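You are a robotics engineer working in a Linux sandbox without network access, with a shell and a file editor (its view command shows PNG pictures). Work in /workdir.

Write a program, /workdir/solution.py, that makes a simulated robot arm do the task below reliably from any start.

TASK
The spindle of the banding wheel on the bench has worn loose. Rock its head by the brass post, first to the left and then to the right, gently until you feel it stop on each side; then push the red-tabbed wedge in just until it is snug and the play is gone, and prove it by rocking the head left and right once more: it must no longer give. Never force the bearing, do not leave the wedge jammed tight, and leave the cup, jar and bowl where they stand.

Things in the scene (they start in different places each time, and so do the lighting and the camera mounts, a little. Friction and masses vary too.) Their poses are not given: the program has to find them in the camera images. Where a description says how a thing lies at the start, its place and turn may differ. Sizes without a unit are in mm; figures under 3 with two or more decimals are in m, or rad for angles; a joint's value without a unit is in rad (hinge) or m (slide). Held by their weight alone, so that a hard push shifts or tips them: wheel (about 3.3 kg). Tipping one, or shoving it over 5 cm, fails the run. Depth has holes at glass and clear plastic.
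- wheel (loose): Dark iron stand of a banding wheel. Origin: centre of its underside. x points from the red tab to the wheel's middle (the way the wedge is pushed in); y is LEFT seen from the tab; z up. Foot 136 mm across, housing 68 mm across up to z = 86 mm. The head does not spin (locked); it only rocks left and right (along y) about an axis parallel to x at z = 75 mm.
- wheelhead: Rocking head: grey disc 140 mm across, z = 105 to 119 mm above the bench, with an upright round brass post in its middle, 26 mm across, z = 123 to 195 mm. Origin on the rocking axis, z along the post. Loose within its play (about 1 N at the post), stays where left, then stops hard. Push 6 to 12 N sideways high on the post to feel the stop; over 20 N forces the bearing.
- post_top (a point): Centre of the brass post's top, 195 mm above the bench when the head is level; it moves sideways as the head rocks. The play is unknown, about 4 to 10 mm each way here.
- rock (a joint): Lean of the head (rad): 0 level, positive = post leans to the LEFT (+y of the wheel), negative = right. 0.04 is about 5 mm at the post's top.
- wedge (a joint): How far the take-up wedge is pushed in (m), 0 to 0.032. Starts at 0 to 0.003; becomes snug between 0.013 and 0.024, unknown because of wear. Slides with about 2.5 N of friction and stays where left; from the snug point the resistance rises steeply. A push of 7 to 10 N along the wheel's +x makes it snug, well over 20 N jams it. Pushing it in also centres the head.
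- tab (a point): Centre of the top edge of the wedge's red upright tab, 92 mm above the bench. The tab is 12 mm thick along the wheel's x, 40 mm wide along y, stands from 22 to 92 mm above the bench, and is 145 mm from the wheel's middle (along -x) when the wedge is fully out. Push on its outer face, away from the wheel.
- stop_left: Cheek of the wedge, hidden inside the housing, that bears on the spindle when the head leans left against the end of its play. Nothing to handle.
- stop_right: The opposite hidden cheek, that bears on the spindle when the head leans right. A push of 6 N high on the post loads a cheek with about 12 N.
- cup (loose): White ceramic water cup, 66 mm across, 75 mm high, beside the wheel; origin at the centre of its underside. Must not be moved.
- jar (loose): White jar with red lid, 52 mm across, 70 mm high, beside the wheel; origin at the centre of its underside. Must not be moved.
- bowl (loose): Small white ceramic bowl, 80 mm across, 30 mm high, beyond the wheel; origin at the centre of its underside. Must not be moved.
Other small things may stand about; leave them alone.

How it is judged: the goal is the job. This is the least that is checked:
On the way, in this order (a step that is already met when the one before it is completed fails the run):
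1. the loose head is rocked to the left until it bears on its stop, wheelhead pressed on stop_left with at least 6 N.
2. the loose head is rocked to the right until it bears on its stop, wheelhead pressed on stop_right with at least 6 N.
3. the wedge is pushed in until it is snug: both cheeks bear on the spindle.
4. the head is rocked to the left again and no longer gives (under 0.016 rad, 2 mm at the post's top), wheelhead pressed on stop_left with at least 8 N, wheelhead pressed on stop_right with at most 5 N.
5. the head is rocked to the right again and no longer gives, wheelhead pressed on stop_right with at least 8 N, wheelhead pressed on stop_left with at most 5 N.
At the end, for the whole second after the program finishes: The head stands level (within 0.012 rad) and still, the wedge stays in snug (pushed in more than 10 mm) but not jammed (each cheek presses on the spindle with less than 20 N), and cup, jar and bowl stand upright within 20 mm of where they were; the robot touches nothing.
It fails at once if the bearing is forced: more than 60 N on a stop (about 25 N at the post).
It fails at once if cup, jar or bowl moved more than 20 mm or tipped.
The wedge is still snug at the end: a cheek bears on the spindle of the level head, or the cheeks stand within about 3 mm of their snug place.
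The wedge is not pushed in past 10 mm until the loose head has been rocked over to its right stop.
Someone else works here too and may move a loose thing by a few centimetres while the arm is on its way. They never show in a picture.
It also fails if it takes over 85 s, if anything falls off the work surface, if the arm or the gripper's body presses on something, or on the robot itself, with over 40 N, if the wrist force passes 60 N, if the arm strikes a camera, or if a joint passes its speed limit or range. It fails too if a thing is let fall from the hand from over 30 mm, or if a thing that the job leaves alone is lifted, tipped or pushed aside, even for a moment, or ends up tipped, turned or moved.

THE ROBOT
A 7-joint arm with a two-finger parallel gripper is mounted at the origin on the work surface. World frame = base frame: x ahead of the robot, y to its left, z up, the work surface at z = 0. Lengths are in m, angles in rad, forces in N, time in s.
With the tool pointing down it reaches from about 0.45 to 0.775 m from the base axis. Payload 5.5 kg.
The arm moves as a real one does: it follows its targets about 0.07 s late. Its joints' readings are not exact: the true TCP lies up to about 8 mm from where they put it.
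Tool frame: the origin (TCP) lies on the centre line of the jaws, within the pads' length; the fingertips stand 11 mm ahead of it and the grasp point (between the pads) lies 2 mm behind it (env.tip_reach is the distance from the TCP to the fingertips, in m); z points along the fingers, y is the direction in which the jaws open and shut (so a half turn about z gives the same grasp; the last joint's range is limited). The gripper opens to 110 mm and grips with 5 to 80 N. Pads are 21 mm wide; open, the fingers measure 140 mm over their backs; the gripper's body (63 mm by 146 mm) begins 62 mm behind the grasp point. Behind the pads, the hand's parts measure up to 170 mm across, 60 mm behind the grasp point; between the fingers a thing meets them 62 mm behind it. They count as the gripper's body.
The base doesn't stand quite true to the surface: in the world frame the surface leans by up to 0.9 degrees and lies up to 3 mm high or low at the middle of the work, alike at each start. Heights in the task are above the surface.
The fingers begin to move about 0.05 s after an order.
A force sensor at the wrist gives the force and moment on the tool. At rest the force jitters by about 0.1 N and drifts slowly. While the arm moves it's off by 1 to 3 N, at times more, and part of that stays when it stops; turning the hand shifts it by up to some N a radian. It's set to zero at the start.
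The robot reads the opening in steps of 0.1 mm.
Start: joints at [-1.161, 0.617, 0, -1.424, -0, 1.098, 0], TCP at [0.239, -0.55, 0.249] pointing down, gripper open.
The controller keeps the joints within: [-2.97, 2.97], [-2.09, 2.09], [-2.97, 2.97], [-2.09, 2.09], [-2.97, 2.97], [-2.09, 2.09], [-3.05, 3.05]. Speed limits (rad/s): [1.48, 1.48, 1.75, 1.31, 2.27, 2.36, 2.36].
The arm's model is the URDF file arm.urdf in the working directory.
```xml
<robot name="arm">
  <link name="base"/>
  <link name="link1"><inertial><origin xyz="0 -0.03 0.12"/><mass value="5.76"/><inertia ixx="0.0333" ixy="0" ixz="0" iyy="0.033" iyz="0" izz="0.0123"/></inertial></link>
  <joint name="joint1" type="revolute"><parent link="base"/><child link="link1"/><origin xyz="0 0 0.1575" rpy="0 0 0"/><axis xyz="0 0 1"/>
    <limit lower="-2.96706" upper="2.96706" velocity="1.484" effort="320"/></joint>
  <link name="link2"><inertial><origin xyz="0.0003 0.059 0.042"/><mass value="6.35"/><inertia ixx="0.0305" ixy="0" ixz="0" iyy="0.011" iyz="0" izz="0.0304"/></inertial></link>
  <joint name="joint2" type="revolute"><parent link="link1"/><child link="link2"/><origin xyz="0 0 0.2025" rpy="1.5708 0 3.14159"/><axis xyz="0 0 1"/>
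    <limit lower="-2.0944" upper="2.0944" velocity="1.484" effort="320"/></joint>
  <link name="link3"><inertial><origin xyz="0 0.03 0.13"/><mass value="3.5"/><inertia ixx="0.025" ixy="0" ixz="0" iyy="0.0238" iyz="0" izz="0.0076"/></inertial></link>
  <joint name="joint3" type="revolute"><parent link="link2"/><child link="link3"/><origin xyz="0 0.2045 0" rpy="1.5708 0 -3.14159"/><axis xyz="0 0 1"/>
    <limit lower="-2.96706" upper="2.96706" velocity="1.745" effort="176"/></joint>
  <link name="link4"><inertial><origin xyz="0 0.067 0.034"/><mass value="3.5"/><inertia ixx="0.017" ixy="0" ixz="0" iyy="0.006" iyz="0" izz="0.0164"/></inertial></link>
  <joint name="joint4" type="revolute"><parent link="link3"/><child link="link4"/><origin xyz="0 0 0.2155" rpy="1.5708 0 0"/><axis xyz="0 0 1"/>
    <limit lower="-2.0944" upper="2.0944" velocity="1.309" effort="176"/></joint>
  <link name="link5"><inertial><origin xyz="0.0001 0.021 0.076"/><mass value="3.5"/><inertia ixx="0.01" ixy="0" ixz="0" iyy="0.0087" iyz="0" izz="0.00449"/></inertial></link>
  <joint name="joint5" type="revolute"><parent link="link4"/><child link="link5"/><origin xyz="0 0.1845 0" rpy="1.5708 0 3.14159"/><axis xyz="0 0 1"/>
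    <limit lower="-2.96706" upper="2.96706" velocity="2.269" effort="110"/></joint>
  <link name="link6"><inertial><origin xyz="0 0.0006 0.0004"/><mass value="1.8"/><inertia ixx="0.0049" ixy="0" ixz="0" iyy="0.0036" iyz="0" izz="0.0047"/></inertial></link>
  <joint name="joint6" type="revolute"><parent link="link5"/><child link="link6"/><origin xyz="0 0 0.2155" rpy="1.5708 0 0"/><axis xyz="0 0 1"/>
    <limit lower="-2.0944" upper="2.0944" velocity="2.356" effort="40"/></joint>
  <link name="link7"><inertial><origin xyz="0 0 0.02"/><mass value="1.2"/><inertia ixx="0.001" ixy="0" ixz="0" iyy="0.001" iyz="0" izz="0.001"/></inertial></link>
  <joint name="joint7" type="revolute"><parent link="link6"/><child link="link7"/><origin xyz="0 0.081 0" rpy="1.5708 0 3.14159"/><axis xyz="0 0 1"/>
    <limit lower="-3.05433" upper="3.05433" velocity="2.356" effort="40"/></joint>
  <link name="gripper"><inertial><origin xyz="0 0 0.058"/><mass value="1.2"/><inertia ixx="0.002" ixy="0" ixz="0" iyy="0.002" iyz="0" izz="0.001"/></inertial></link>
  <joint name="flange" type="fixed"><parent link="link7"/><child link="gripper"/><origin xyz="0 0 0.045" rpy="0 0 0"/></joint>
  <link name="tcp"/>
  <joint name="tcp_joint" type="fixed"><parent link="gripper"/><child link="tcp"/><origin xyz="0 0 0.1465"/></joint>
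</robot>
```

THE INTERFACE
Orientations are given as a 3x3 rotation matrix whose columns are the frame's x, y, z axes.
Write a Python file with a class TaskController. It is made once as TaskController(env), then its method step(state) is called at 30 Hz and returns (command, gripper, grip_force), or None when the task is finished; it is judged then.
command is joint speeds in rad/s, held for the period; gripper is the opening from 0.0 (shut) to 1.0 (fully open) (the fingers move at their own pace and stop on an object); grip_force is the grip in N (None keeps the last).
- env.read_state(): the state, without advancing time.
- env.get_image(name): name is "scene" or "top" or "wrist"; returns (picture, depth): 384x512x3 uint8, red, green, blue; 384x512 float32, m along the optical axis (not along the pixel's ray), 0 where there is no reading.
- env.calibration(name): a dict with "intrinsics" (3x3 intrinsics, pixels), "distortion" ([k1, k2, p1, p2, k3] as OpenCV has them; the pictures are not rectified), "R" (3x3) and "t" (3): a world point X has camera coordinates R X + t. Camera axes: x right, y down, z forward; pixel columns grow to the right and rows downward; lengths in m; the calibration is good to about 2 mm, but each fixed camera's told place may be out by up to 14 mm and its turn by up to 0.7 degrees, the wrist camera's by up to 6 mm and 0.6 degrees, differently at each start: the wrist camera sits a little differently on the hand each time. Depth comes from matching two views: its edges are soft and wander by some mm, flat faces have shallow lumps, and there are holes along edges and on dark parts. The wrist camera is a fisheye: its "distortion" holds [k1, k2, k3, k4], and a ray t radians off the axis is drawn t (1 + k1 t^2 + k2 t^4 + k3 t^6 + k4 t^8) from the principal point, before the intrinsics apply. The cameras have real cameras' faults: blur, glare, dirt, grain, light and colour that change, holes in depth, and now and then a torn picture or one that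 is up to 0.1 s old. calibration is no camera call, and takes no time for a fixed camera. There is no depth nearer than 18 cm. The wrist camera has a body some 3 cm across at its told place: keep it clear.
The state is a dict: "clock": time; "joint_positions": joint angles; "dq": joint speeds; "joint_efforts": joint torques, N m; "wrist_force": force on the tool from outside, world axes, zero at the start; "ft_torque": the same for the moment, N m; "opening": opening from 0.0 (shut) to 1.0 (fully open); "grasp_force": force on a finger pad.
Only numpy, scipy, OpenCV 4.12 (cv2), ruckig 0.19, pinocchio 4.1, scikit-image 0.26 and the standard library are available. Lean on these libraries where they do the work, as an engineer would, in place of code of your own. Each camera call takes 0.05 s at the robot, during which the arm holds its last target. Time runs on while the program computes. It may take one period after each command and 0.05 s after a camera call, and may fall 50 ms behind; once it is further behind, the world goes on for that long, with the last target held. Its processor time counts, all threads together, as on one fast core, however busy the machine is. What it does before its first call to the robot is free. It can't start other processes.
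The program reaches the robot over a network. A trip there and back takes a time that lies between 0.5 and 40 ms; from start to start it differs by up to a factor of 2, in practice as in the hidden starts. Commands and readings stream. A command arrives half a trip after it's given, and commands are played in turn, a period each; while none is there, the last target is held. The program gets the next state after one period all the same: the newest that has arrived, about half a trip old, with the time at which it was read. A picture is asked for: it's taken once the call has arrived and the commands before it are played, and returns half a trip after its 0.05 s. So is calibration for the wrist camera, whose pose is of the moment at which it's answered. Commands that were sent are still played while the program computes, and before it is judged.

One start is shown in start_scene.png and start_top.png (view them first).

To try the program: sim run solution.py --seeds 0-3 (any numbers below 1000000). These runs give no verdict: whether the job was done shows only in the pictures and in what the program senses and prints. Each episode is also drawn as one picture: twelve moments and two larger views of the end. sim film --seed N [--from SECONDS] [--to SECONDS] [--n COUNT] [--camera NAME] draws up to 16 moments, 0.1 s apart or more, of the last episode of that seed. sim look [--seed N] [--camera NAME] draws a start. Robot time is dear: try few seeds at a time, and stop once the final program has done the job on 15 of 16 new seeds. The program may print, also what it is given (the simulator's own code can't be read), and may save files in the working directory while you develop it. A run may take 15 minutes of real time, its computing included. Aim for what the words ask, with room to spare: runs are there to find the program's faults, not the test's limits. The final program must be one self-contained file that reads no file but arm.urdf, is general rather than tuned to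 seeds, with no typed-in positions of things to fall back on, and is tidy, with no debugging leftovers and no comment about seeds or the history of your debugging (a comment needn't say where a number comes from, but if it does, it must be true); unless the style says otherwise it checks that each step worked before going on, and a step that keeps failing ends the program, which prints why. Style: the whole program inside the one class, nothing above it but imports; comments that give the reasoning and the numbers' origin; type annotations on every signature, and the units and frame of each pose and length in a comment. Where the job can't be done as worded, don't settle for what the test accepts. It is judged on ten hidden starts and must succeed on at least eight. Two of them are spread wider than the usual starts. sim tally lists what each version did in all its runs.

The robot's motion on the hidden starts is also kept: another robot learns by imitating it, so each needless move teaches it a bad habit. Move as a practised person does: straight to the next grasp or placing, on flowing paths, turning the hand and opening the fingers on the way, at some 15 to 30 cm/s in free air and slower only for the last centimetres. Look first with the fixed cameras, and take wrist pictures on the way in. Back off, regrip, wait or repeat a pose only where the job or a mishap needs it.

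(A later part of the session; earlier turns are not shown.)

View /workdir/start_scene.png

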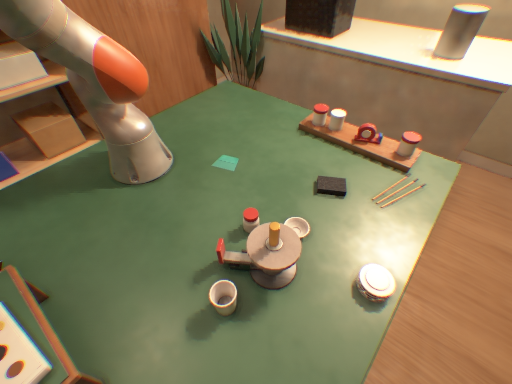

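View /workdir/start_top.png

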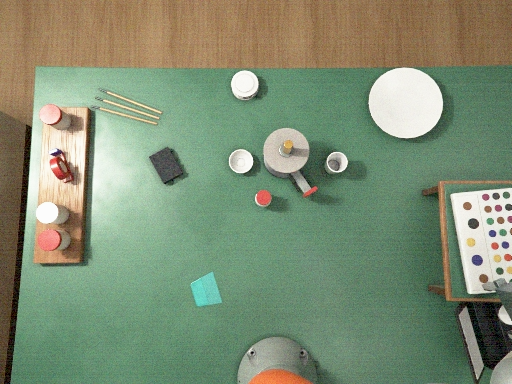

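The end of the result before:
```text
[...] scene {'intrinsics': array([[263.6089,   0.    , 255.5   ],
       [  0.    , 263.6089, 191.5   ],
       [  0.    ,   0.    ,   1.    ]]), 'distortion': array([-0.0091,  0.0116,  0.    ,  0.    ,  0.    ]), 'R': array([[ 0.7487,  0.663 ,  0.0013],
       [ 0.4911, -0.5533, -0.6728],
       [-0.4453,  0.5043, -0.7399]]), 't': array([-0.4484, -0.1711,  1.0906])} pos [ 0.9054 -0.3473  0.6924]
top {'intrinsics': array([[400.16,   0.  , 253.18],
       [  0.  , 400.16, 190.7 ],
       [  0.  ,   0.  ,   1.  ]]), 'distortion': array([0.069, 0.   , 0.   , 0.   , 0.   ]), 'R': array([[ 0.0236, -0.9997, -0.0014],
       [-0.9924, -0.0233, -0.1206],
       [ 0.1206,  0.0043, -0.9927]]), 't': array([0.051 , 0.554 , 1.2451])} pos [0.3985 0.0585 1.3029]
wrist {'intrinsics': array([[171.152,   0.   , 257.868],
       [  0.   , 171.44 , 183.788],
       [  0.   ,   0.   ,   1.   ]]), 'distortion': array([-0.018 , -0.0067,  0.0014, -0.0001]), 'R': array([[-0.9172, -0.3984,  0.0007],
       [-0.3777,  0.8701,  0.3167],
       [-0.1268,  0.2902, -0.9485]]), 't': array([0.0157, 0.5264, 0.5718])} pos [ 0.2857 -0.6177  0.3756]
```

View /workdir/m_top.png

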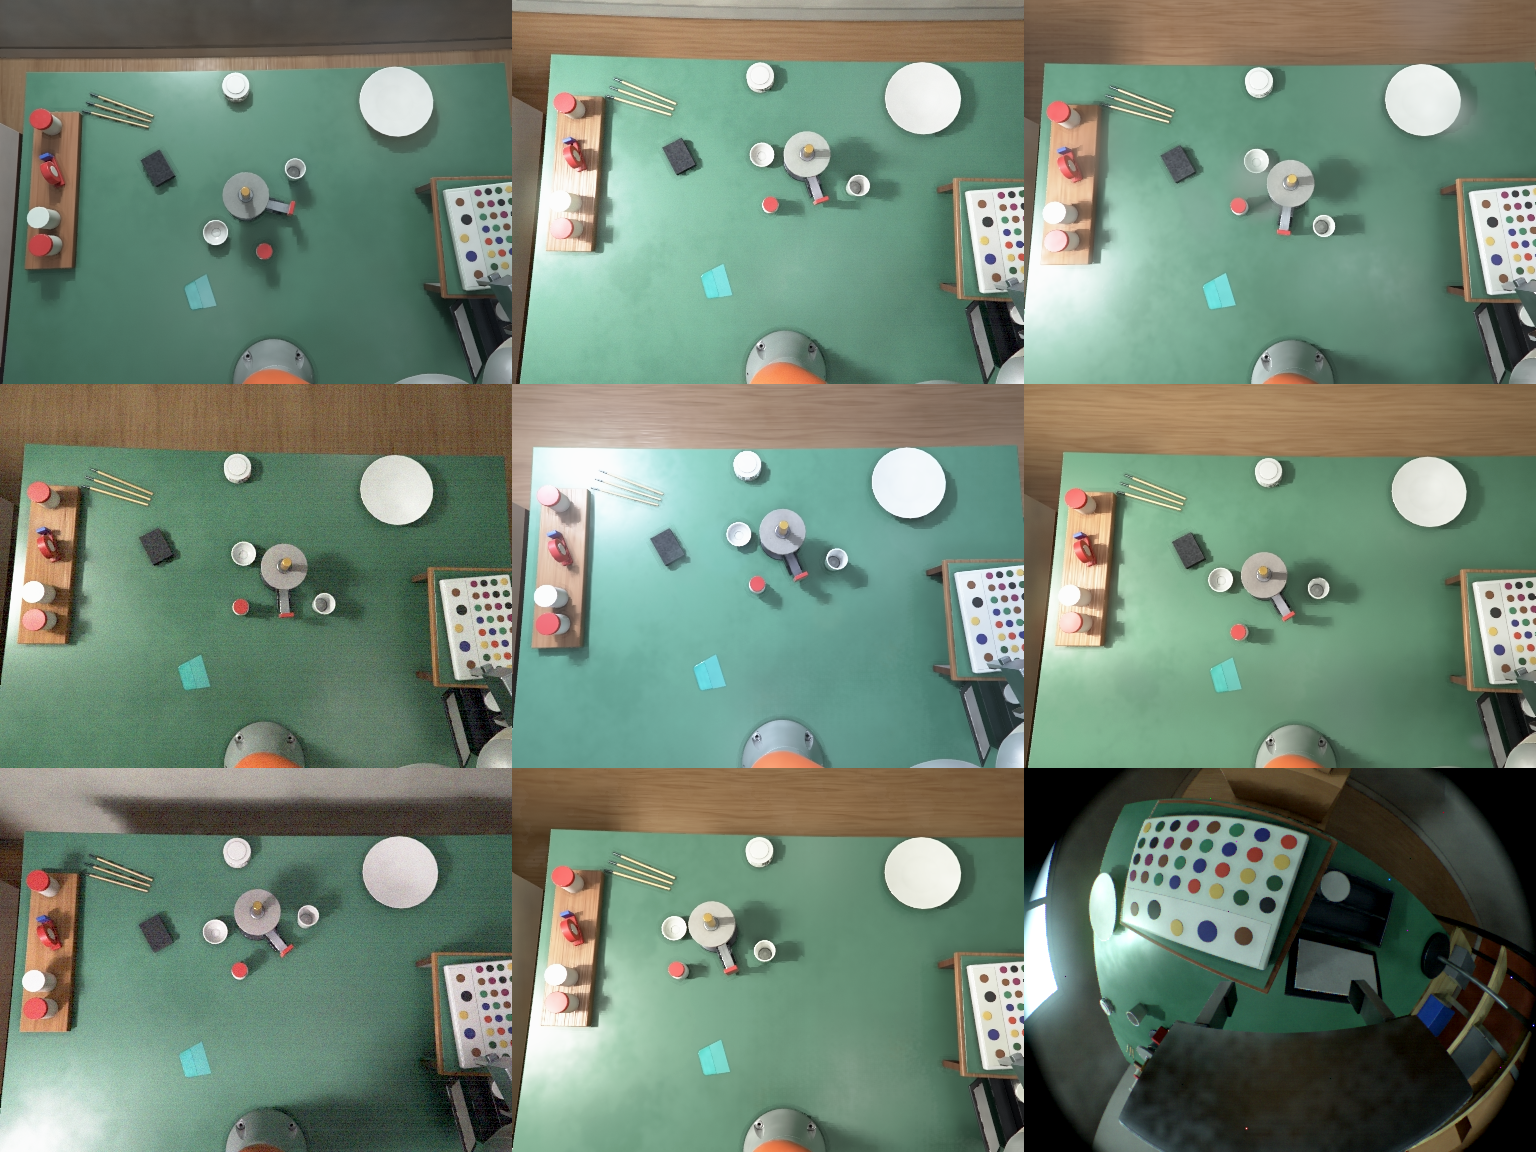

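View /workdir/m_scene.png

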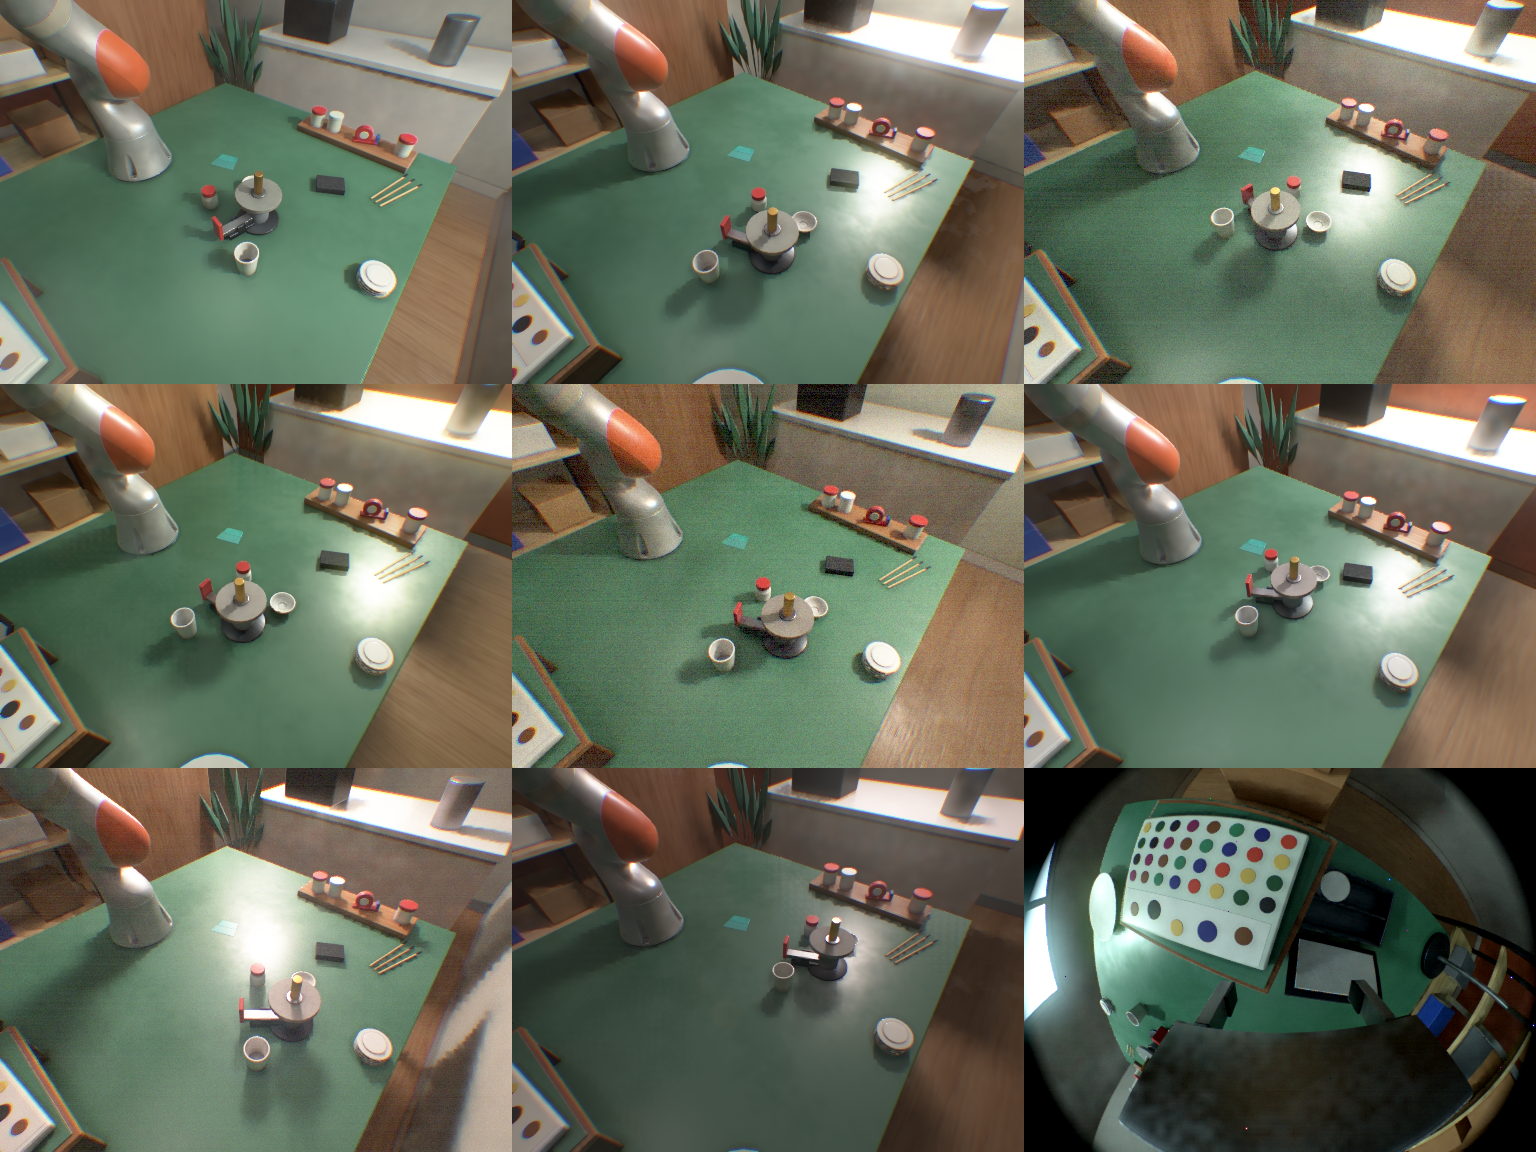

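```bash
cd /workdir; cat > v2.py <<'E'
import pickle,glob,cv2,numpy as np
np.set_printoptions(precision=4,suppress=True)
D=[pickle.load(open(f,'rb')) for f in sorted(glob.glob('data/p_*'))]
def cloud(dep,c,fish=False):
    uv=np.stack(np.meshgrid(np.arange(512.),np.arange(384.)),-1).reshape(-1,1,2)
    n=(cv2.fisheye.undistortPoints if fish else cv2.undistortPoints)(uv,c['intrinsics'],c['distortion']).reshape(384,512,2)
    P=np.dstack([n,np.ones((384,512))])*dep[...,None]
    return (P-c['t'])@c['R']
if __name__=='__main__':
  rows=[]
  for i,(t,s) in {0:((255,205),(245,215)),1:((295,170),(255,235)),6:((258,155),(285,235)),7:((205,170),(310,180))}.items():
    d=D[i];r=[]
    for n,(u,v) in (('top',t),('scene',s)):
        im,dep=d[n][0];P=cloud(dep,d[n+'_cal'])
        h=cv2.applyColorMap(np.clip((P[...,2]+.02)/.23*255,0,255).astype('u1'),cv2.COLORMAP_TURBO);h[dep==0]=0
        for x in (im[...,::-1],h): r.append(cv2.resize(x[v-65:v+65,u-65:u+65],None,fx=3,fy=3,interpolation=cv2.INTER_NEAREST))
    rows.append(np.hstack(r))
  cv2.imwrite('z.png',np.vstack(rows))
  d=D[0];im,dep=d['wrist'][0]
  h=cv2.applyColorMap(np.clip(dep/.8*255,0,255).astype('u1'),cv2.COLORMAP_TURBO);h[dep==0]=0
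  cv2.imwrite('w.png',np.hstack([im[...,::-1],h]))
  import pinocchio as pin
  m=pin.buildModelFromUrdf('arm.urdf');da=m.createData()
  for d in D[:3]:
    pin.framesForwardKinematics(m,da,d['state']['joint_positions']);T=da.oMf[m.getFrameId('tcp')]
    c=d['wrist_cal'];print(T.rotation.T@(-c['R'].T@c['t']-T.translation));print(T.rotation.T@c['R'].T)
  print(T)
E
python v2.py
```

View /workdir/z.png

View /workdir/w.png

```text
[-0.0806  0.0159 -0.1269]
[[ 0.      0.948   0.3182]
 [-1.      0.0003 -0.0007]
 [-0.0007 -0.3182  0.948 ]]
[-0.0806  0.0159 -0.1269]
[[ 0.      0.948   0.3182]
 [-1.      0.0003 -0.0007]
 [-0.0007 -0.3182  0.948 ]]
[-0.0806  0.0159 -0.1269]
[[ 0.      0.948   0.3182]
 [-1.      0.0002 -0.0007]
 [-0.0007 -0.3182  0.948 ]]
  R =
  -0.398417    0.917204 0.000643599
   0.917203    0.398418 -0.00146696
-0.00160192 5.84965e-06   -0.999999
  p = 0.239059 -0.55033  0.24851
```

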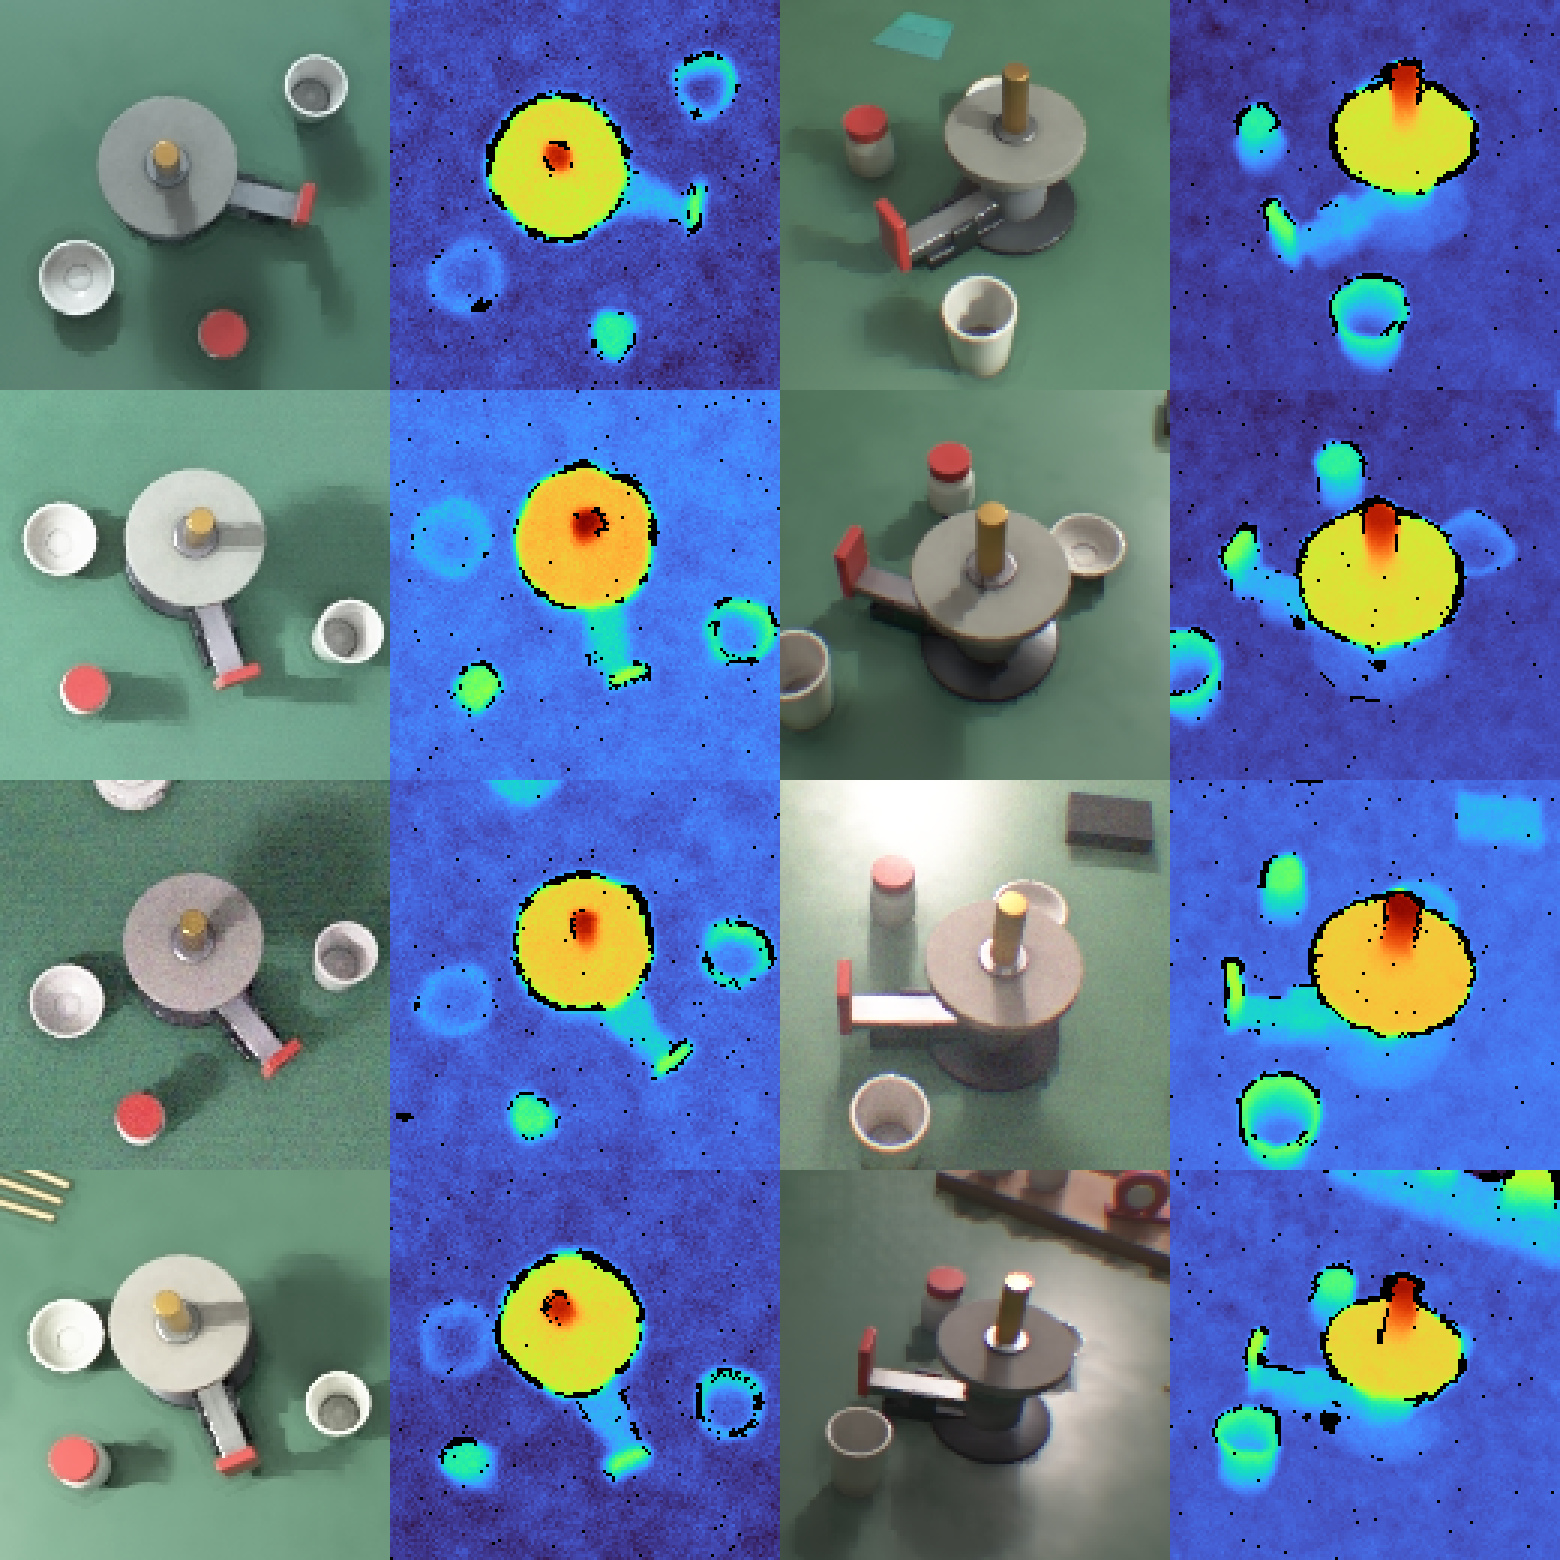

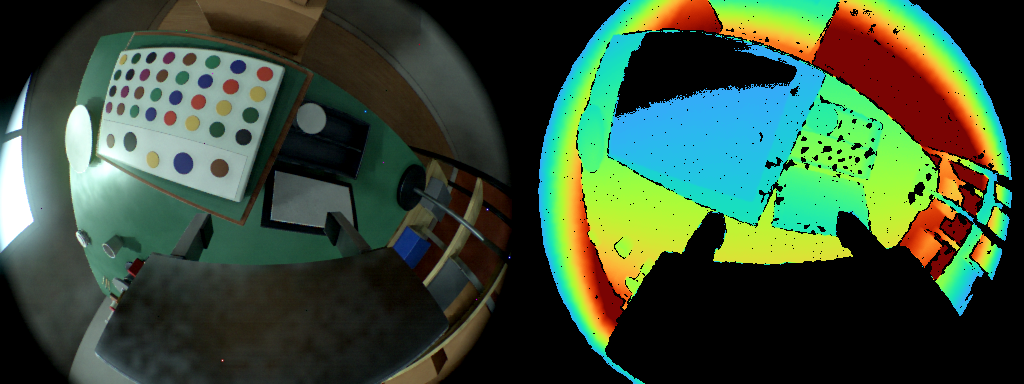

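```bash
cd /workdir; cat > v3.py <<'E'
from v2 import *
from scipy import ndimage as ni
for i,d in enumerate(D):
  for n in ('top','scene'):
    im,dep=d[n][0];P=cloud(dep,d[n+'_cal']);ok=dep>0
    m=ok&(P[...,0]>.3)&(P[...,0]<.85)&(abs(P[...,1])<.4)&(abs(P[...,2])<.04)
    Q=P[m];A=np.c_[Q[:,:2]-[.6,0],np.ones(len(Q))];w=np.ones(len(Q),bool)
    for t in (.015,.008,.005,.005):
        c=np.linalg.lstsq(A[w],Q[w,2],rcond=None)[0];w=abs(A@c-Q[:,2])<t
    H=P[...,2]-((P[...,0]-.6)*c[0]+P[...,1]*c[1]+c[2])
    m=ok&(H>.105)&(H<.21)&(P[...,0]>.3)&(P[...,0]<.85)&(abs(P[...,1])<.35)
    l,k=ni.label(m);b=l==np.argmax(np.bincount(l[m]));ce=P[b&(H<.13)].mean(0);pt=P[b&(H>.185)].mean(0)
    f=im.astype(float);red=(f[...,0]>1.4*f[...,1])&(f[...,0]>1.4*f[...,2])
    r=np.hypot(*(P[...,:2]-ce[:2]).transpose(2,0,1))
    t=ok&red&(r<.16)&(r>.12)&(H>.076);tab=np.median(P[t],0)
    v=ce[:2]-tab[:2]
    print(i,n,c,'disc',ce,np.median(H[b]).round(4),'post',pt[:2]-ce[:2],'tab',tab,t.sum(),'yaw %.1f d %.3f rtab %.3f'%(np.degrees(np.arctan2(v[1],v[0])),np.hypot(*v),np.hypot(*tab[:2])))
# height map
d=D[0];G=np.full((400,500),-.05)
for n in('top','scene','wrist'):
    im,dep=d[n][0];P=cloud(dep,d[n+'_cal'],n=='wrist')[(dep>0)&(dep<1.6)]
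    r=((1.1-P[:,0])/.004).astype(int);c=((.8-P[:,1])/.004).astype(int);k=(r>=0)&(r<400)&(c>=0)&(c<500)
    np.maximum.at(G,(r[k],c[k]),P[k,2])
cv2.imwrite('h.png',cv2.resize(cv2.applyColorMap(np.clip(G/.4*255,0,255).astype('u1'),cv2.COLORMAP_TURBO),None,fx=2,fy=2,interpolation=0))
for x in np.arange(.65,.1,-.05): print('%.2f'%x,[ '%.2f'%G[int((1.1-x)/.004)-6:int((1.1-x)/.004)+6,int((.8-y)/.004)-6:int((.8-y)/.004)+6].max() for y in np.arange(-.3,-.8,-.05)])
E
python v3.py
```

View /workdir/h.png

```text
0 top [ 0.0051  0.0092 -0.0037] disc [0.5381 0.0891 0.115 ] 0.1186 post [ 0.0013 -0.0002] tab [ 0.4997 -0.0464  0.0757] 25 yaw 74.2 d 0.141 rtab 0.502
0 scene [ 0.0109  0.0052 -0.0038] disc [0.5616 0.0585 0.1147] 0.1192 post [-0.0055  0.0068] tab [ 0.5219 -0.0734  0.0786] 48 yaw 73.2 d 0.138 rtab 0.527
1 top [ 0.0072 -0.0087  0.0144] disc [ 0.6522 -0.0561  0.1327] 0.1181 post [0.0005 0.0053] tab [ 0.521  -0.1025  0.0942] 13 yaw 19.5 d 0.139 rtab 0.531
1 scene [ 0.0115 -0.0049 -0.0041] disc [ 0.6625 -0.0574  0.1159] 0.1194 post [-0.0076  0.0086] tab [ 0.5255 -0.101   0.0836] 61 yaw 17.6 d 0.144 rtab 0.535
2 top [0.0068 0.0016 0.0022] disc [0.5872 0.0033 0.1204] 0.1188 post [0.0004 0.0048] tab [0.4498 0.0272 0.0844] 29 yaw -9.9 d 0.139 rtab 0.451
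2 scene [0.0016 0.0074 0.0152] disc [ 0.585  -0.0097  0.1341] 0.1193 post [-0.0062  0.0048] tab [0.441  0.0187 0.1025] 58 yaw -11.2 d 0.147 rtab 0.441
3 top [0.013  0.0003 0.0083] disc [ 0.5958 -0.0454  0.1264] 0.1189 post [0.0019 0.0006] tab [ 0.4563 -0.0549  0.091 ] 21 yaw 3.9 d 0.140 rtab 0.460
3 scene [ 0.009   0.0105 -0.0033] disc [ 0.5898 -0.0492  0.1151] 0.1194 post [-0.0073  0.0053] tab [ 0.4427 -0.0555  0.0815] 59 yaw 2.4 d 0.147 rtab 0.446
4 top [ 0.008  -0.0006 -0.0029] disc [ 0.6776 -0.0068  0.1153] 0.1184 post [0.0005 0.0031] tab [ 0.5468 -0.0593  0.0827] 31 yaw 21.9 d 0.141 rtab 0.550
4 scene [ 0.004  -0.0059  0.0001] disc [ 0.69   -0.0215  0.1196] 0.1196 post [-0.0057  0.0099] tab [ 0.558  -0.0687  0.0889] 72 yaw 19.7 d 0.140 rtab 0.562
5 top [ 0.0049  0.0012 -0.0087] disc [0.5556 0.104  0.1086] 0.118 post [0.0035 0.0004] tab [0.4379 0.0303 0.0689] 12 yaw 32.1 d 0.139 rtab 0.439
5 scene [ 0.0022 -0.0003  0.0115] disc [0.5677 0.0922 0.13  ] 0.1192 post [-0.0046  0.0051] tab [0.4434 0.0217 0.0978] 39 yaw 29.6 d 0.143 rtab 0.444
6 top [ 0.0104 -0.0098  0.0056] disc [0.7014 0.0299 0.1251] 0.1194 post [0.0027 0.0005] tab [ 0.5924 -0.0602  0.0859] 16 yaw 39.6 d 0.141 rtab 0.595
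6 scene [0.0139 0.0009 0.0093] disc [0.718  0.022  0.1286] 0.118 post [-0.0058  0.01  ] tab [ 0.6059 -0.0598  0.0979] 38 yaw 36.1 d 0.139 rtab 0.609
7 top [ 0.0181 -0.0018 -0.0038] disc [0.6541 0.228  0.116 ] 0.1202 post [0.0011 0.0011] tab [0.5299 0.1699 0.0764] 37 yaw 25.1 d 0.137 rtab 0.556
7 scene [0.0024 0.002  0.0032] disc [0.6611 0.2212 0.1217] 0.1186 post [-0.0037  0.0066] tab [0.5271 0.1709 0.0918] 33 yaw 20.6 d 0.143 rtab 0.554
0.65 ['0.01', '0.01', '0.03', '0.09', '0.09', '0.09', '0.10', '0.00', '0.10', '0.10']
0.60 ['0.00', '0.01', '0.04', '0.14', '0.15', '0.15', '0.15', '0.13', '0.11', '0.06']
0.55 ['0.01', '0.01', '0.04', '0.14', '0.17', '0.17', '0.16', '0.16', '-0.05', '0.11']
0.50 ['0.00', '0.00', '0.03', '0.14', '0.17', '0.17', '0.17', '0.16', '-0.05', '0.05']
0.45 ['0.00', '0.00', '0.05', '0.14', '0.17', '0.17', '0.17', '0.16', '-0.05', '0.13']
0.40 ['0.13', '0.16', '0.06', '0.14', '0.17', '0.17', '0.17', '0.17', '0.15', '0.14']
0.35 ['0.01', '0.15', '0.22', '0.18', '0.17', '0.17', '0.17', '0.17', '0.15', '0.14']
0.30 ['0.04', '0.11', '0.18', '0.23', '0.38', '0.30', '0.19', '0.17', '0.17', '0.14']
0.25 ['0.05', '0.12', '0.18', '0.22', '0.37', '0.18', '0.16', '0.15', '0.15', '0.14']
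0.20 ['0.65', '0.62', '0.17', '0.19', '0.32', '0.28', '0.21', '0.06', '0.06', '0.02']
0.15 ['0.64', '0.09', '0.15', '0.16', '0.16', '0.24', '0.22', '0.05', '0.06', '0.06']
```

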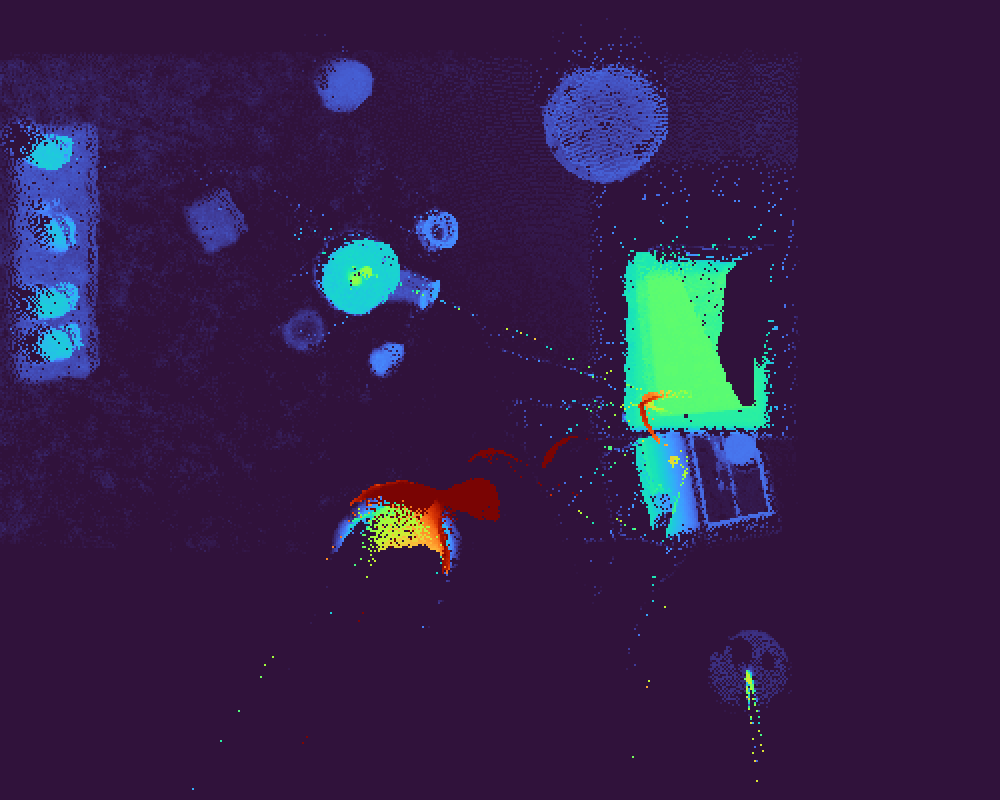

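```bash
cd /workdir; cat > solution.py <<'E'
from collections.abc import Generator
from typing import Any

import cv2
import numpy as np
import pinocchio as pin
import ruckig
from scipy.optimize import least_squares


class TaskController:
    DT = 1 / 30
    DISC_RADIUS, DISC_TOP = 0.070, 0.119
    POST_RADIUS, POST_TOP = 0.013, 0.195
    TAB_RADIUS, TAB_TOP, TAB_HALF = 0.145, 0.092, 0.006
    FULL_OPENING, PAD_HALF = 0.110, 0.0105
    GAP = 0.012

    class Failure(Exception):
        pass

    def __init__(self, env: Any) -> None:
        self.env = env
        self.model = pin.buildModelFromUrdf("arm.urdf")
        self.data = self.model.createData()
        self.tcp = self.model.getFrameId("tcp")
        self.state = env.read_state()
        self.q = np.array(self.state["joint_positions"])
        start = self.forward(self.q)
        self.cameras = {name: env.calibration(name) for name in ("top", "scene", "wrist")}
        told = self.cameras["wrist"]
        self.hand_eye = start.inverse() * pin.SE3(told["R"], told["t"]).inverse()
        self.rays = {}
        self.otg = [ruckig.Ruckig(3, self.DT), ruckig.Ruckig(1, self.DT)]
        self.across, self.upright = ruckig.InputParameter(3), ruckig.InputParameter(1)
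        self.outputs = [ruckig.OutputParameter(3), ruckig.OutputParameter(1)]
        heading = np.arctan2(-start.rotation[1, 0], -start.rotation[0, 0])
        self.across.current_position = self.across.target_position = [*start.translation[:2], heading]
        self.upright.current_position = self.upright.target_position = [start.translation[2]]
        self.across.synchronization = ruckig.Synchronization.Phase
        self.across.max_acceleration, self.across.max_jerk = [0.7, 0.7, 3.0], [6.0, 6.0, 25.0]
        self.upright.max_acceleration, self.upright.max_jerk = [0.8], [7.0]
        self.across.max_velocity, self.upright.max_velocity = [0.25, 0.25, 1.2], [0.2]
        self.opening = self.FULL_OPENING
        self.job = self.run()

    def step(self, state):
        self.state = state
        try:
            next(self.job)
        except StopIteration:
            return None
        except self.Failure as why:
            print(f"Stopped: {why}")
            return None
        for otg, inp, out in zip(self.otg, (self.across, self.upright), self.outputs):
            otg.update(inp, out)
            out.pass_to_input(inp)
        speeds = (self.inverse(self.position(), self.across.current_position[2]) - self.q) / self.DT
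        speeds /= max(1.0, np.max(np.abs(speeds) / (0.8 * self.model.velocityLimit)))
        self.q = self.q + speeds * self.DT
        return speeds, self.opening / self.FULL_OPENING, 40.0

    def forward(self, q):
        pin.framesForwardKinematics(self.model, self.data, q)
        return self.data.oMf[self.tcp].copy()

    def inverse(self, position, heading):
        radius = np.hypot(*position[:2])
        rise = position[2] + 0.2725 - 0.36
        lack = np.sqrt(max(0.423**2 - rise**2, 0.0)) - radius
        lean = np.arcsin(0.004 * np.logaddexp(0.0, lack / 0.004) / 0.2725)
        axis = np.array([-position[1], position[0], 0.0]) / radius
        goal = pin.SE3(pin.exp3(lean * axis) @ pin.rpy.rpyToMatrix(0.0, np.pi, heading), position)
        q = self.q.copy()
        free = [0, 1, 3, 4, 5, 6]
        for _ in range(3):
            error = pin.log6(self.forward(q).actInv(goal)).vector
            J = pin.computeFrameJacobian(self.model, self.data, q, self.tcp)[:, free]
            q[free] += np.linalg.solve(J.T @ J + 1e-6 * np.eye(6), J.T @ error)
        return np.clip(q, self.model.lowerPositionLimit + 0.015, self.model.upperPositionLimit - 0.015)

    def position(self):
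        return np.array([*self.across.current_position[:2], *self.upright.current_position])

    def measured(self):
        return self.forward(self.state["joint_positions"]).translation

    def aim(self, xy, speed=0.28):
        way = np.abs(xy - self.position()[:2])
        share = np.maximum(way / max(np.linalg.norm(way), 1e-9), 0.3)
        self.across.control_interface = ruckig.ControlInterface.Position
        self.across.target_position = [*xy, self.yaw]
        self.across.target_velocity = [0.0] * 3
        self.across.max_velocity = [*(speed * share), 1.2]

    def drive(self, v):
        self.across.control_interface = ruckig.ControlInterface.Velocity
        self.across.target_velocity = [*v, 0.0]

    def aim_height(self, z, speed=0.2):
        self.upright.target_position = [z + self.bench]
        self.upright.max_velocity = [speed]

    def way_left(self):
        return np.linalg.norm(np.array(self.across.target_position[:2]) - self.position()[:2])

    def height(self):
        return self.position()[2] - self.bench

    def until(self, cond):
        while not cond():
            yield

    def cloud(self, name):
        cal = self.cameras[name]
        if name not in self.rays:
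            pixels = np.mgrid[:384, :512][::-1].reshape(2, -1).T.astype(np.float32)[:, None].copy()
            undistort = cv2.fisheye.undistortPoints if name == "wrist" else cv2.undistortPoints
            flat = undistort(pixels, cal["intrinsics"], cal["distortion"])[:, 0]
            self.rays[name] = np.c_[flat, np.ones(len(flat))].astype(np.float32)
        picture, depth = self.env.get_image(name)
        if name == "wrist":
            self.state = self.env.read_state()
            pose = self.forward(self.state["joint_positions"]) * self.hand_eye
        else:
            pose = pin.SE3(cal["R"], cal["t"]).inverse()
        self.shot(name, picture, depth, pose)
        seen = np.flatnonzero((depth > 0) & (depth < 1.6))
        points = (self.rays[name][seen] * depth.ravel()[seen, None]) @ pose.rotation.T.astype(np.float32) + pose.translation.astype(np.float32)
        return points, picture.reshape(-1, 3)[seen]

    def shot(self, *a):
        pass

    def locate(self, name, middle, span):
        points, colours = self.cloud(name)
        offset = points[:, :2] - np.float32(middle)
        near = (np.abs(offset[:, 0]) < span) & (np.abs(offset[:, 1]) < span) & (np.abs(points[:, 2] - 0.1) < 0.16)
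        xy, z, colours = offset[near], points[near, 2], colours[near]
        low = np.flatnonzero(np.abs(z) < 0.04)[::10]
        if len(low) < 200:
            return None
        design = np.c_[xy[low], np.ones(len(low))]
        plane = np.array([0.0, 0.0, np.median(z[low])])
        for band in (0.015, 0.008, 0.005, 0.004):
            on = np.abs(design @ plane - z[low]) < band
            plane = np.linalg.lstsq(design[on], z[low][on], rcond=None)[0]
        h = z - xy @ plane[:2] - plane[2]
        cell = 0.004
        size = int(2 * span / cell) + 1
        def plan(mask):
            grid = np.zeros((size, size), np.uint8)
            grid[tuple(((xy[mask] + span) / cell).astype(int).T)] = 1
            return cv2.morphologyEx(grid, cv2.MORPH_CLOSE, np.ones((3, 3), np.uint8))
        level = np.abs(h - self.DISC_TOP) < 0.013
        r = np.hypot(*np.mgrid[-24:25, -24:25]) * cell
        inside, ring = r < self.DISC_RADIUS, (r > self.DISC_RADIUS) & (r < 0.095)
        score = cv2.filter2D(plan(level), cv2.CV_32F, inside / inside.sum() - ring / ring.sum(), borderType=cv2.BORDER_CONSTANT)
        score *= cv2.dilate(plan((h > 0.15) & (h < 0.21)), np.ones((11, 11), np.uint8))
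        if score.max() < 0.55:
            return None
        centre = (np.array(np.unravel_index(score.argmax(), score.shape)) + 0.5) * cell - span
        d = xy[level] - centre
        dist = np.hypot(*d.T)
        sector = ((np.arctan2(d[:, 1], d[:, 0]) + np.pi) / (2 * np.pi) * 36).astype(int) % 36
        rim = np.zeros(36)
        np.maximum.at(rim, sector[dist < 0.085], dist[dist < 0.085])
        angle = (np.arange(36) + 0.5) / 36 * 2 * np.pi - np.pi
        edge = (rim[:, None] * np.c_[np.cos(angle), np.sin(angle)])[rim > 0.06]
        if len(edge) < 18:
            return None
        fit = least_squares(lambda c: np.hypot(*(edge - c[:2]).T) - c[2], [0, 0, self.DISC_RADIUS], loss="cauchy", f_scale=0.002, max_nfev=12).x
        centre += fit[:2]
        d = xy - centre
        dist = np.hypot(*d.T)
        band = (dist > 0.105) & (dist < 0.16) & (h > 0.078) & (h < 0.105)
        rgb = colours[band].astype(np.float32)
        red = d[band][(rgb[:, 0] > 1.3 * rgb[:, 1]) & (rgb[:, 0] > 1.3 * rgb[:, 2])]
        yaw = None
        if len(red) >= 6:
            mid = np.median(red, axis=0)
            red = red[np.hypot(*(red - mid).T) < 0.03]
            if len(red) >= 6:
                bearing = np.arctan2(-mid[1], -mid[0])
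                side = red @ [-np.sin(bearing), np.cos(bearing)]
                yaw = bearing - np.mean(np.percentile(side, [5, 95])) / np.hypot(*mid)
                print(name, 'tab', len(red), np.hypot(*mid), np.percentile(side, [5, 95]))
        print(name, self.state['clock'], centre + middle, fit[2], yaw, plane, score.max())
        return centre + middle, yaw, plane[:2] @ centre + plane[2]

    def axes(self):
        return np.array([np.cos(self.yaw), np.sin(self.yaw)]), np.array([-np.sin(self.yaw), np.cos(self.yaw)])

    def press(self, u, force, v, travel):
        zero = []
        for _ in range(6):
            yield
            zero.append(self.state["wrist_force"][:2] @ u)
        zero = np.mean(zero[2:])
        p0 = self.position()[:2]
        while self.state["wrist_force"][:2] @ u - zero < force and (self.position()[:2] - p0) @ u < travel:
            self.drive(u * v)
            yield
        self.drive(u * 0)
        for _ in range(12):
            yield

    def refine(self):
        f = self.locate("wrist", self.centre, 0.25)
        if f:
            self.centre, self.bench = f[0], f[2]
            if f[1] is not None:
                self.yaw = f[1]

    def rock(self, v):
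        x, y = self.axes()
        yield from self.press(y, 7, v, 0.035)
        self.aim(self.centre, 0.05)
        yield from self.until(lambda: self.way_left() < 1e-4)
        yield from self.press(-y, 7, v, 0.035)
        self.aim(self.centre, 0.05)
        yield from self.until(lambda: self.way_left() < 1e-4)

    def run(self):
        self.centre, self.yaw, _ = self.locate("top", np.array([0.6, 0.0]), 0.45)
        self.bench = 0.0
        self.aim(self.centre); self.aim_height(0.31)
        self.opening = 2 * (self.POST_RADIUS + self.GAP)
        yield from self.until(lambda: self.way_left() < 0.03)
        self.refine()
        self.aim(self.centre); self.aim_height(0.24, 0.1)
        yield from self.until(lambda: self.way_left() < 0.002 and self.height() < 0.265)
        self.refine()
        self.aim(self.centre)
        yield from self.until(lambda: self.way_left() < 0.0001 and self.height() < 0.2401)
        for _ in range(10): yield
        self.refine()
        self.aim_height(0.186, 0.08)
        yield from self.until(lambda: self.height() < 0.1861)
        self.refine()
        yield from self.rock(0.005)
        x, y = self.axes()
        self.aim_height(0.235)
        yield from self.until(lambda: self.height() > 0.212)
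        stand = self.centre - x * (self.TAB_RADIUS + self.TAB_HALF + self.PAD_HALF + 0.015)
        self.aim(stand); self.opening = 0.0
        yield from self.until(lambda: self.way_left() < 0.04)
        self.aim_height(0.078)
        yield from self.until(lambda: self.height() < 0.17)
        self.locate("wrist", self.centre, 0.25)
        yield from self.until(lambda: self.height() < 0.0781)
        yield from self.press(x, 7.5, 0.008, 0.055)
        self.aim(self.position()[:2] - 0.01 * x)
        yield from self.until(lambda: self.way_left() < 0.004)
        self.aim_height(0.24)
        yield from self.until(lambda: self.height() > 0.2)
        self.aim(self.centre); self.opening = 2 * (self.POST_RADIUS + self.GAP)
        yield from self.until(lambda: self.way_left() < 0.002)
        self.locate("wrist", self.centre, 0.25)
        self.aim_height(0.186, 0.08)
        yield from self.until(lambda: self.height() < 0.1861)
        yield from self.rock(0.004)
        self.aim_height(0.25)
        yield from self.until(lambda: self.height() > 0.249)
E
cat > hook.py <<'E'


_Base = TaskController
class TaskController(_Base):
    def __init__(self, env):
        import time
        self._log=[]; self._shots=[]; self._id=f'{time.time():.3f}'
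        outer=self
        class E:
            tip_reach=env.tip_reach
            def read_state(s): return env.read_state()
            def calibration(s,n): return env.calibration(n)
            def get_image(s,n):
                r=env.get_image(n); outer._shots.append((n,r[0],r[1],env.read_state())); return r
        super().__init__(E())
    def step(self, state):
        import pickle,time
        t=time.process_time()
        r=super().step(state)
        self._log.append(dict(state,cmd=self.position(),qc=self.q.copy(),yaw=getattr(self,'yaw',0),meas=self.forward(state['joint_positions']).translation.copy(),cpu=time.process_time()-t))
        if r is None:
            print('log',self._id)
            pickle.dump(dict(log=self._log,shots=self._shots,cams=self.cameras,centre=getattr(self,'centre',None),he=self.hand_eye.homogeneous),open(f'data/r_{self._id}.pkl','wb'))
        return r
E
cat solution.py hook.py > dev.py; sim run dev.py --seeds 0-1
```

```text
seed 0: stopped at 85.00 s: out of time (85.0 s)
  peaks (forces smoothed over 0.04 s; joint_speed as a share of its limit): {'wrist_N': 5.79, 'joint_speed': 0.38}
  printed:
    top tab 18 0.14362877023618806 [-0.01220372  0.00955724]
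    top 0.0 [0.58937047 0.00382488] 0.06416332586292495 -0.1335965149731363 [0.0064642  0.00204566 0.0022354 ] 0.79033905
    wrist tab 66 0.13595438860781717 [-0.01098902  0.00953951]
    wrist 2.6 [0.5850223  0.01610261] 0.07000995541107685 -0.06418138353334682 [0.01488199 0.00640051 0.00502914] 0.8834544
    wrist tab 110 0.13569021913525542 [-0.01753819  0.01542029]
    wrist 3.1833 [ 0.57611593 -0.00225402] 0.0704719085447474 -0.16293359220339085 [ 0.01357565  0.00572994 -0.00629803] 0.85817206
seed 1: stopped at 85.00 s: out of time (85.0 s)
  peaks (forces smoothed over 0.04 s; joint_speed as a share of its limit): {'wrist_N': 5.97, 'joint_speed': 0.42}
  printed:
    top tab 22 0.1421671856321957 [-0.01265033  0.01279056]
    top 0.0 [0.54065583 0.0878763 ] 0.06462904731184918 1.300006509516341 [ 0.00490291  0.00929524 -0.00373121] 0.80369985
    wrist tab 102 0.14057464080242668 [-0.01707085  0.01573728]
    wrist 2.7667 [0.55194555 0.07375398] 0.07059467637355042 1.3446643272916081 [ 0.01300094 -0.00201769  0.00156228] 0.8770828
    wrist tab 112 0.13819355475764203 [-0.01617493  0.01524729]
    wrist 3.3833 [0.55134675 0.05739237] 0.07053796996784581 1.312782770334534 [ 0.0127134  -0.00366294 -0.00588138] 0.8436369
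seed 0 drawn, picture: /workdir/pics/film_10_0.png
seed 1 drawn, picture: /workdir/pics/film_10_1.png
2 run
```

```bash
cd /workdir; python - <<'E'
s=open('solution.py').read()
s=s.replace("""        self.refine()
        self.aim(self.centre)
""","""        self.refine()
        self.aim(self.centre); self.aim_height(0.24, 0.1)
""").replace("""        self.refine()
        yield from self.rock(0.005)""","""        self.locate("wrist", self.centre, 0.25)
        yield from self.rock(0.005)""")
open('solution.py','w').write(s)
s=open('hook.py').read()
s=s.replace("r=super().step(state)","r=super().step(state) if state['clock']<62 else None")
open('hook.py','w').write(s)
E
cat solution.py hook.py > dev.py; sim run dev.py --seeds 0-1
```

```text
seed 0: ran (56.89 s)
  peaks (forces smoothed over 0.04 s; joint_speed as a share of its limit): {'wrist_N': 26.87, 'joint_speed': 0.64}
  printed:
    top tab 18 0.14362877023618806 [-0.01220372  0.00955724]
    top 0.0 [0.58937047 0.00382488] 0.06416332586292495 -0.1335965149731363 [0.0064642  0.00204566 0.0022354 ] 0.79033905
    wrist tab 66 0.13595438860781717 [-0.01098902  0.00953951]
    wrist 2.6 [0.5850223  0.01610261] 0.07000995541107685 -0.06418138353334682 [0.01488199 0.00640051 0.00502914] 0.8834544
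    wrist tab 110 0.13569021913525542 [-0.01753819  0.01542029]
    wrist 3.1833 [ 0.57611593 -0.00225402] 0.0704719085447474 -0.16293359220339085 [ 0.01357565  0.00572994 -0.00629803] 0.85817206
    wrist tab 133 0.13531802062043125 [-0.01654199  0.01634919]
    wrist 4.0417 [ 0.57558737 -0.00200914] 0.07103226644719189 -0.15438884489512744 [0.01441556 0.0052987  0.00472832] 0.8301295
    wrist tab 179 0.1342301594688841 [-0.01775772  0.01666835]
    wrist 4.825 [ 0.57457805 -0.00246713] 0.07212206800724902 -0.15350849463718153 [0.01416219 0.00528574 0.00071687] 0.74056864
    wrist tab 144 0.10835802801311464 [-0.01702045  0.01558821]
    wrist 33.5917 [ 0.58651894 -0.00388716] 0.07054022311099782 -0.16586274891363834 [0.01439854 0.00556907 0.00460277] 0.8495684
    log 1799219026.521
seed 1: ran (57.06 s)
  peaks (forces smoothed over 0.04 s; joint_speed as a share of its limit): {'wrist_N': 27.19, 'joint_speed': 0.42}
  printed:
    top tab 22 0.1421671856321957 [-0.01265033  0.01279056]
    top 0.0 [0.54065583 0.0878763 ] 0.06462904731184918 1.300006509516341 [ 0.00490291  0.00929524 -0.00373121] 0.80369985
    wrist tab 102 0.14057464080242668 [-0.01707085  0.01573728]
    wrist 2.7667 [0.55194555 0.07375398] 0.07059467637355042 1.3446643272916081 [ 0.01300094 -0.00201769  0.00156228] 0.8770828
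    wrist tab 112 0.13819355475764203 [-0.01617493  0.01524729]
    wrist 3.3833 [0.55134675 0.05739237] 0.07053796996784581 1.312782770334534 [ 0.0127134  -0.00366294 -0.00588138] 0.8436369
    wrist tab 148 0.13857552548872065 [-0.01582889  0.01654129]
    wrist 4.2667 [0.54778127 0.06117092] 0.07116085991632917 1.3063052462633795 [ 0.01298426 -0.00421181  0.00210101] 0.827311
    wrist tab 177 0.13705231126934717 [-0.01710198  0.01562144]
    wrist 5.0917 [0.5478521  0.05984316] 0.07247117892778665 1.3049431595508747 [ 0.01303785 -0.00503803 -0.00184231] 0.71540445
    wrist tab 142 0.1079075746884331 [-0.01583267  0.01690771]
    wrist 33.7583 [0.55117163 0.07410139] 0.07134979934576059 1.3152361176530976 [ 0.01300981 -0.0041803   0.00197871] 0.82939625
    log 1799219026.521
seed 0 drawn, picture: /workdir/pics/film_12_0.png
seed 1 drawn, picture: /workdir/pics/film_12_1.png
2 run
```

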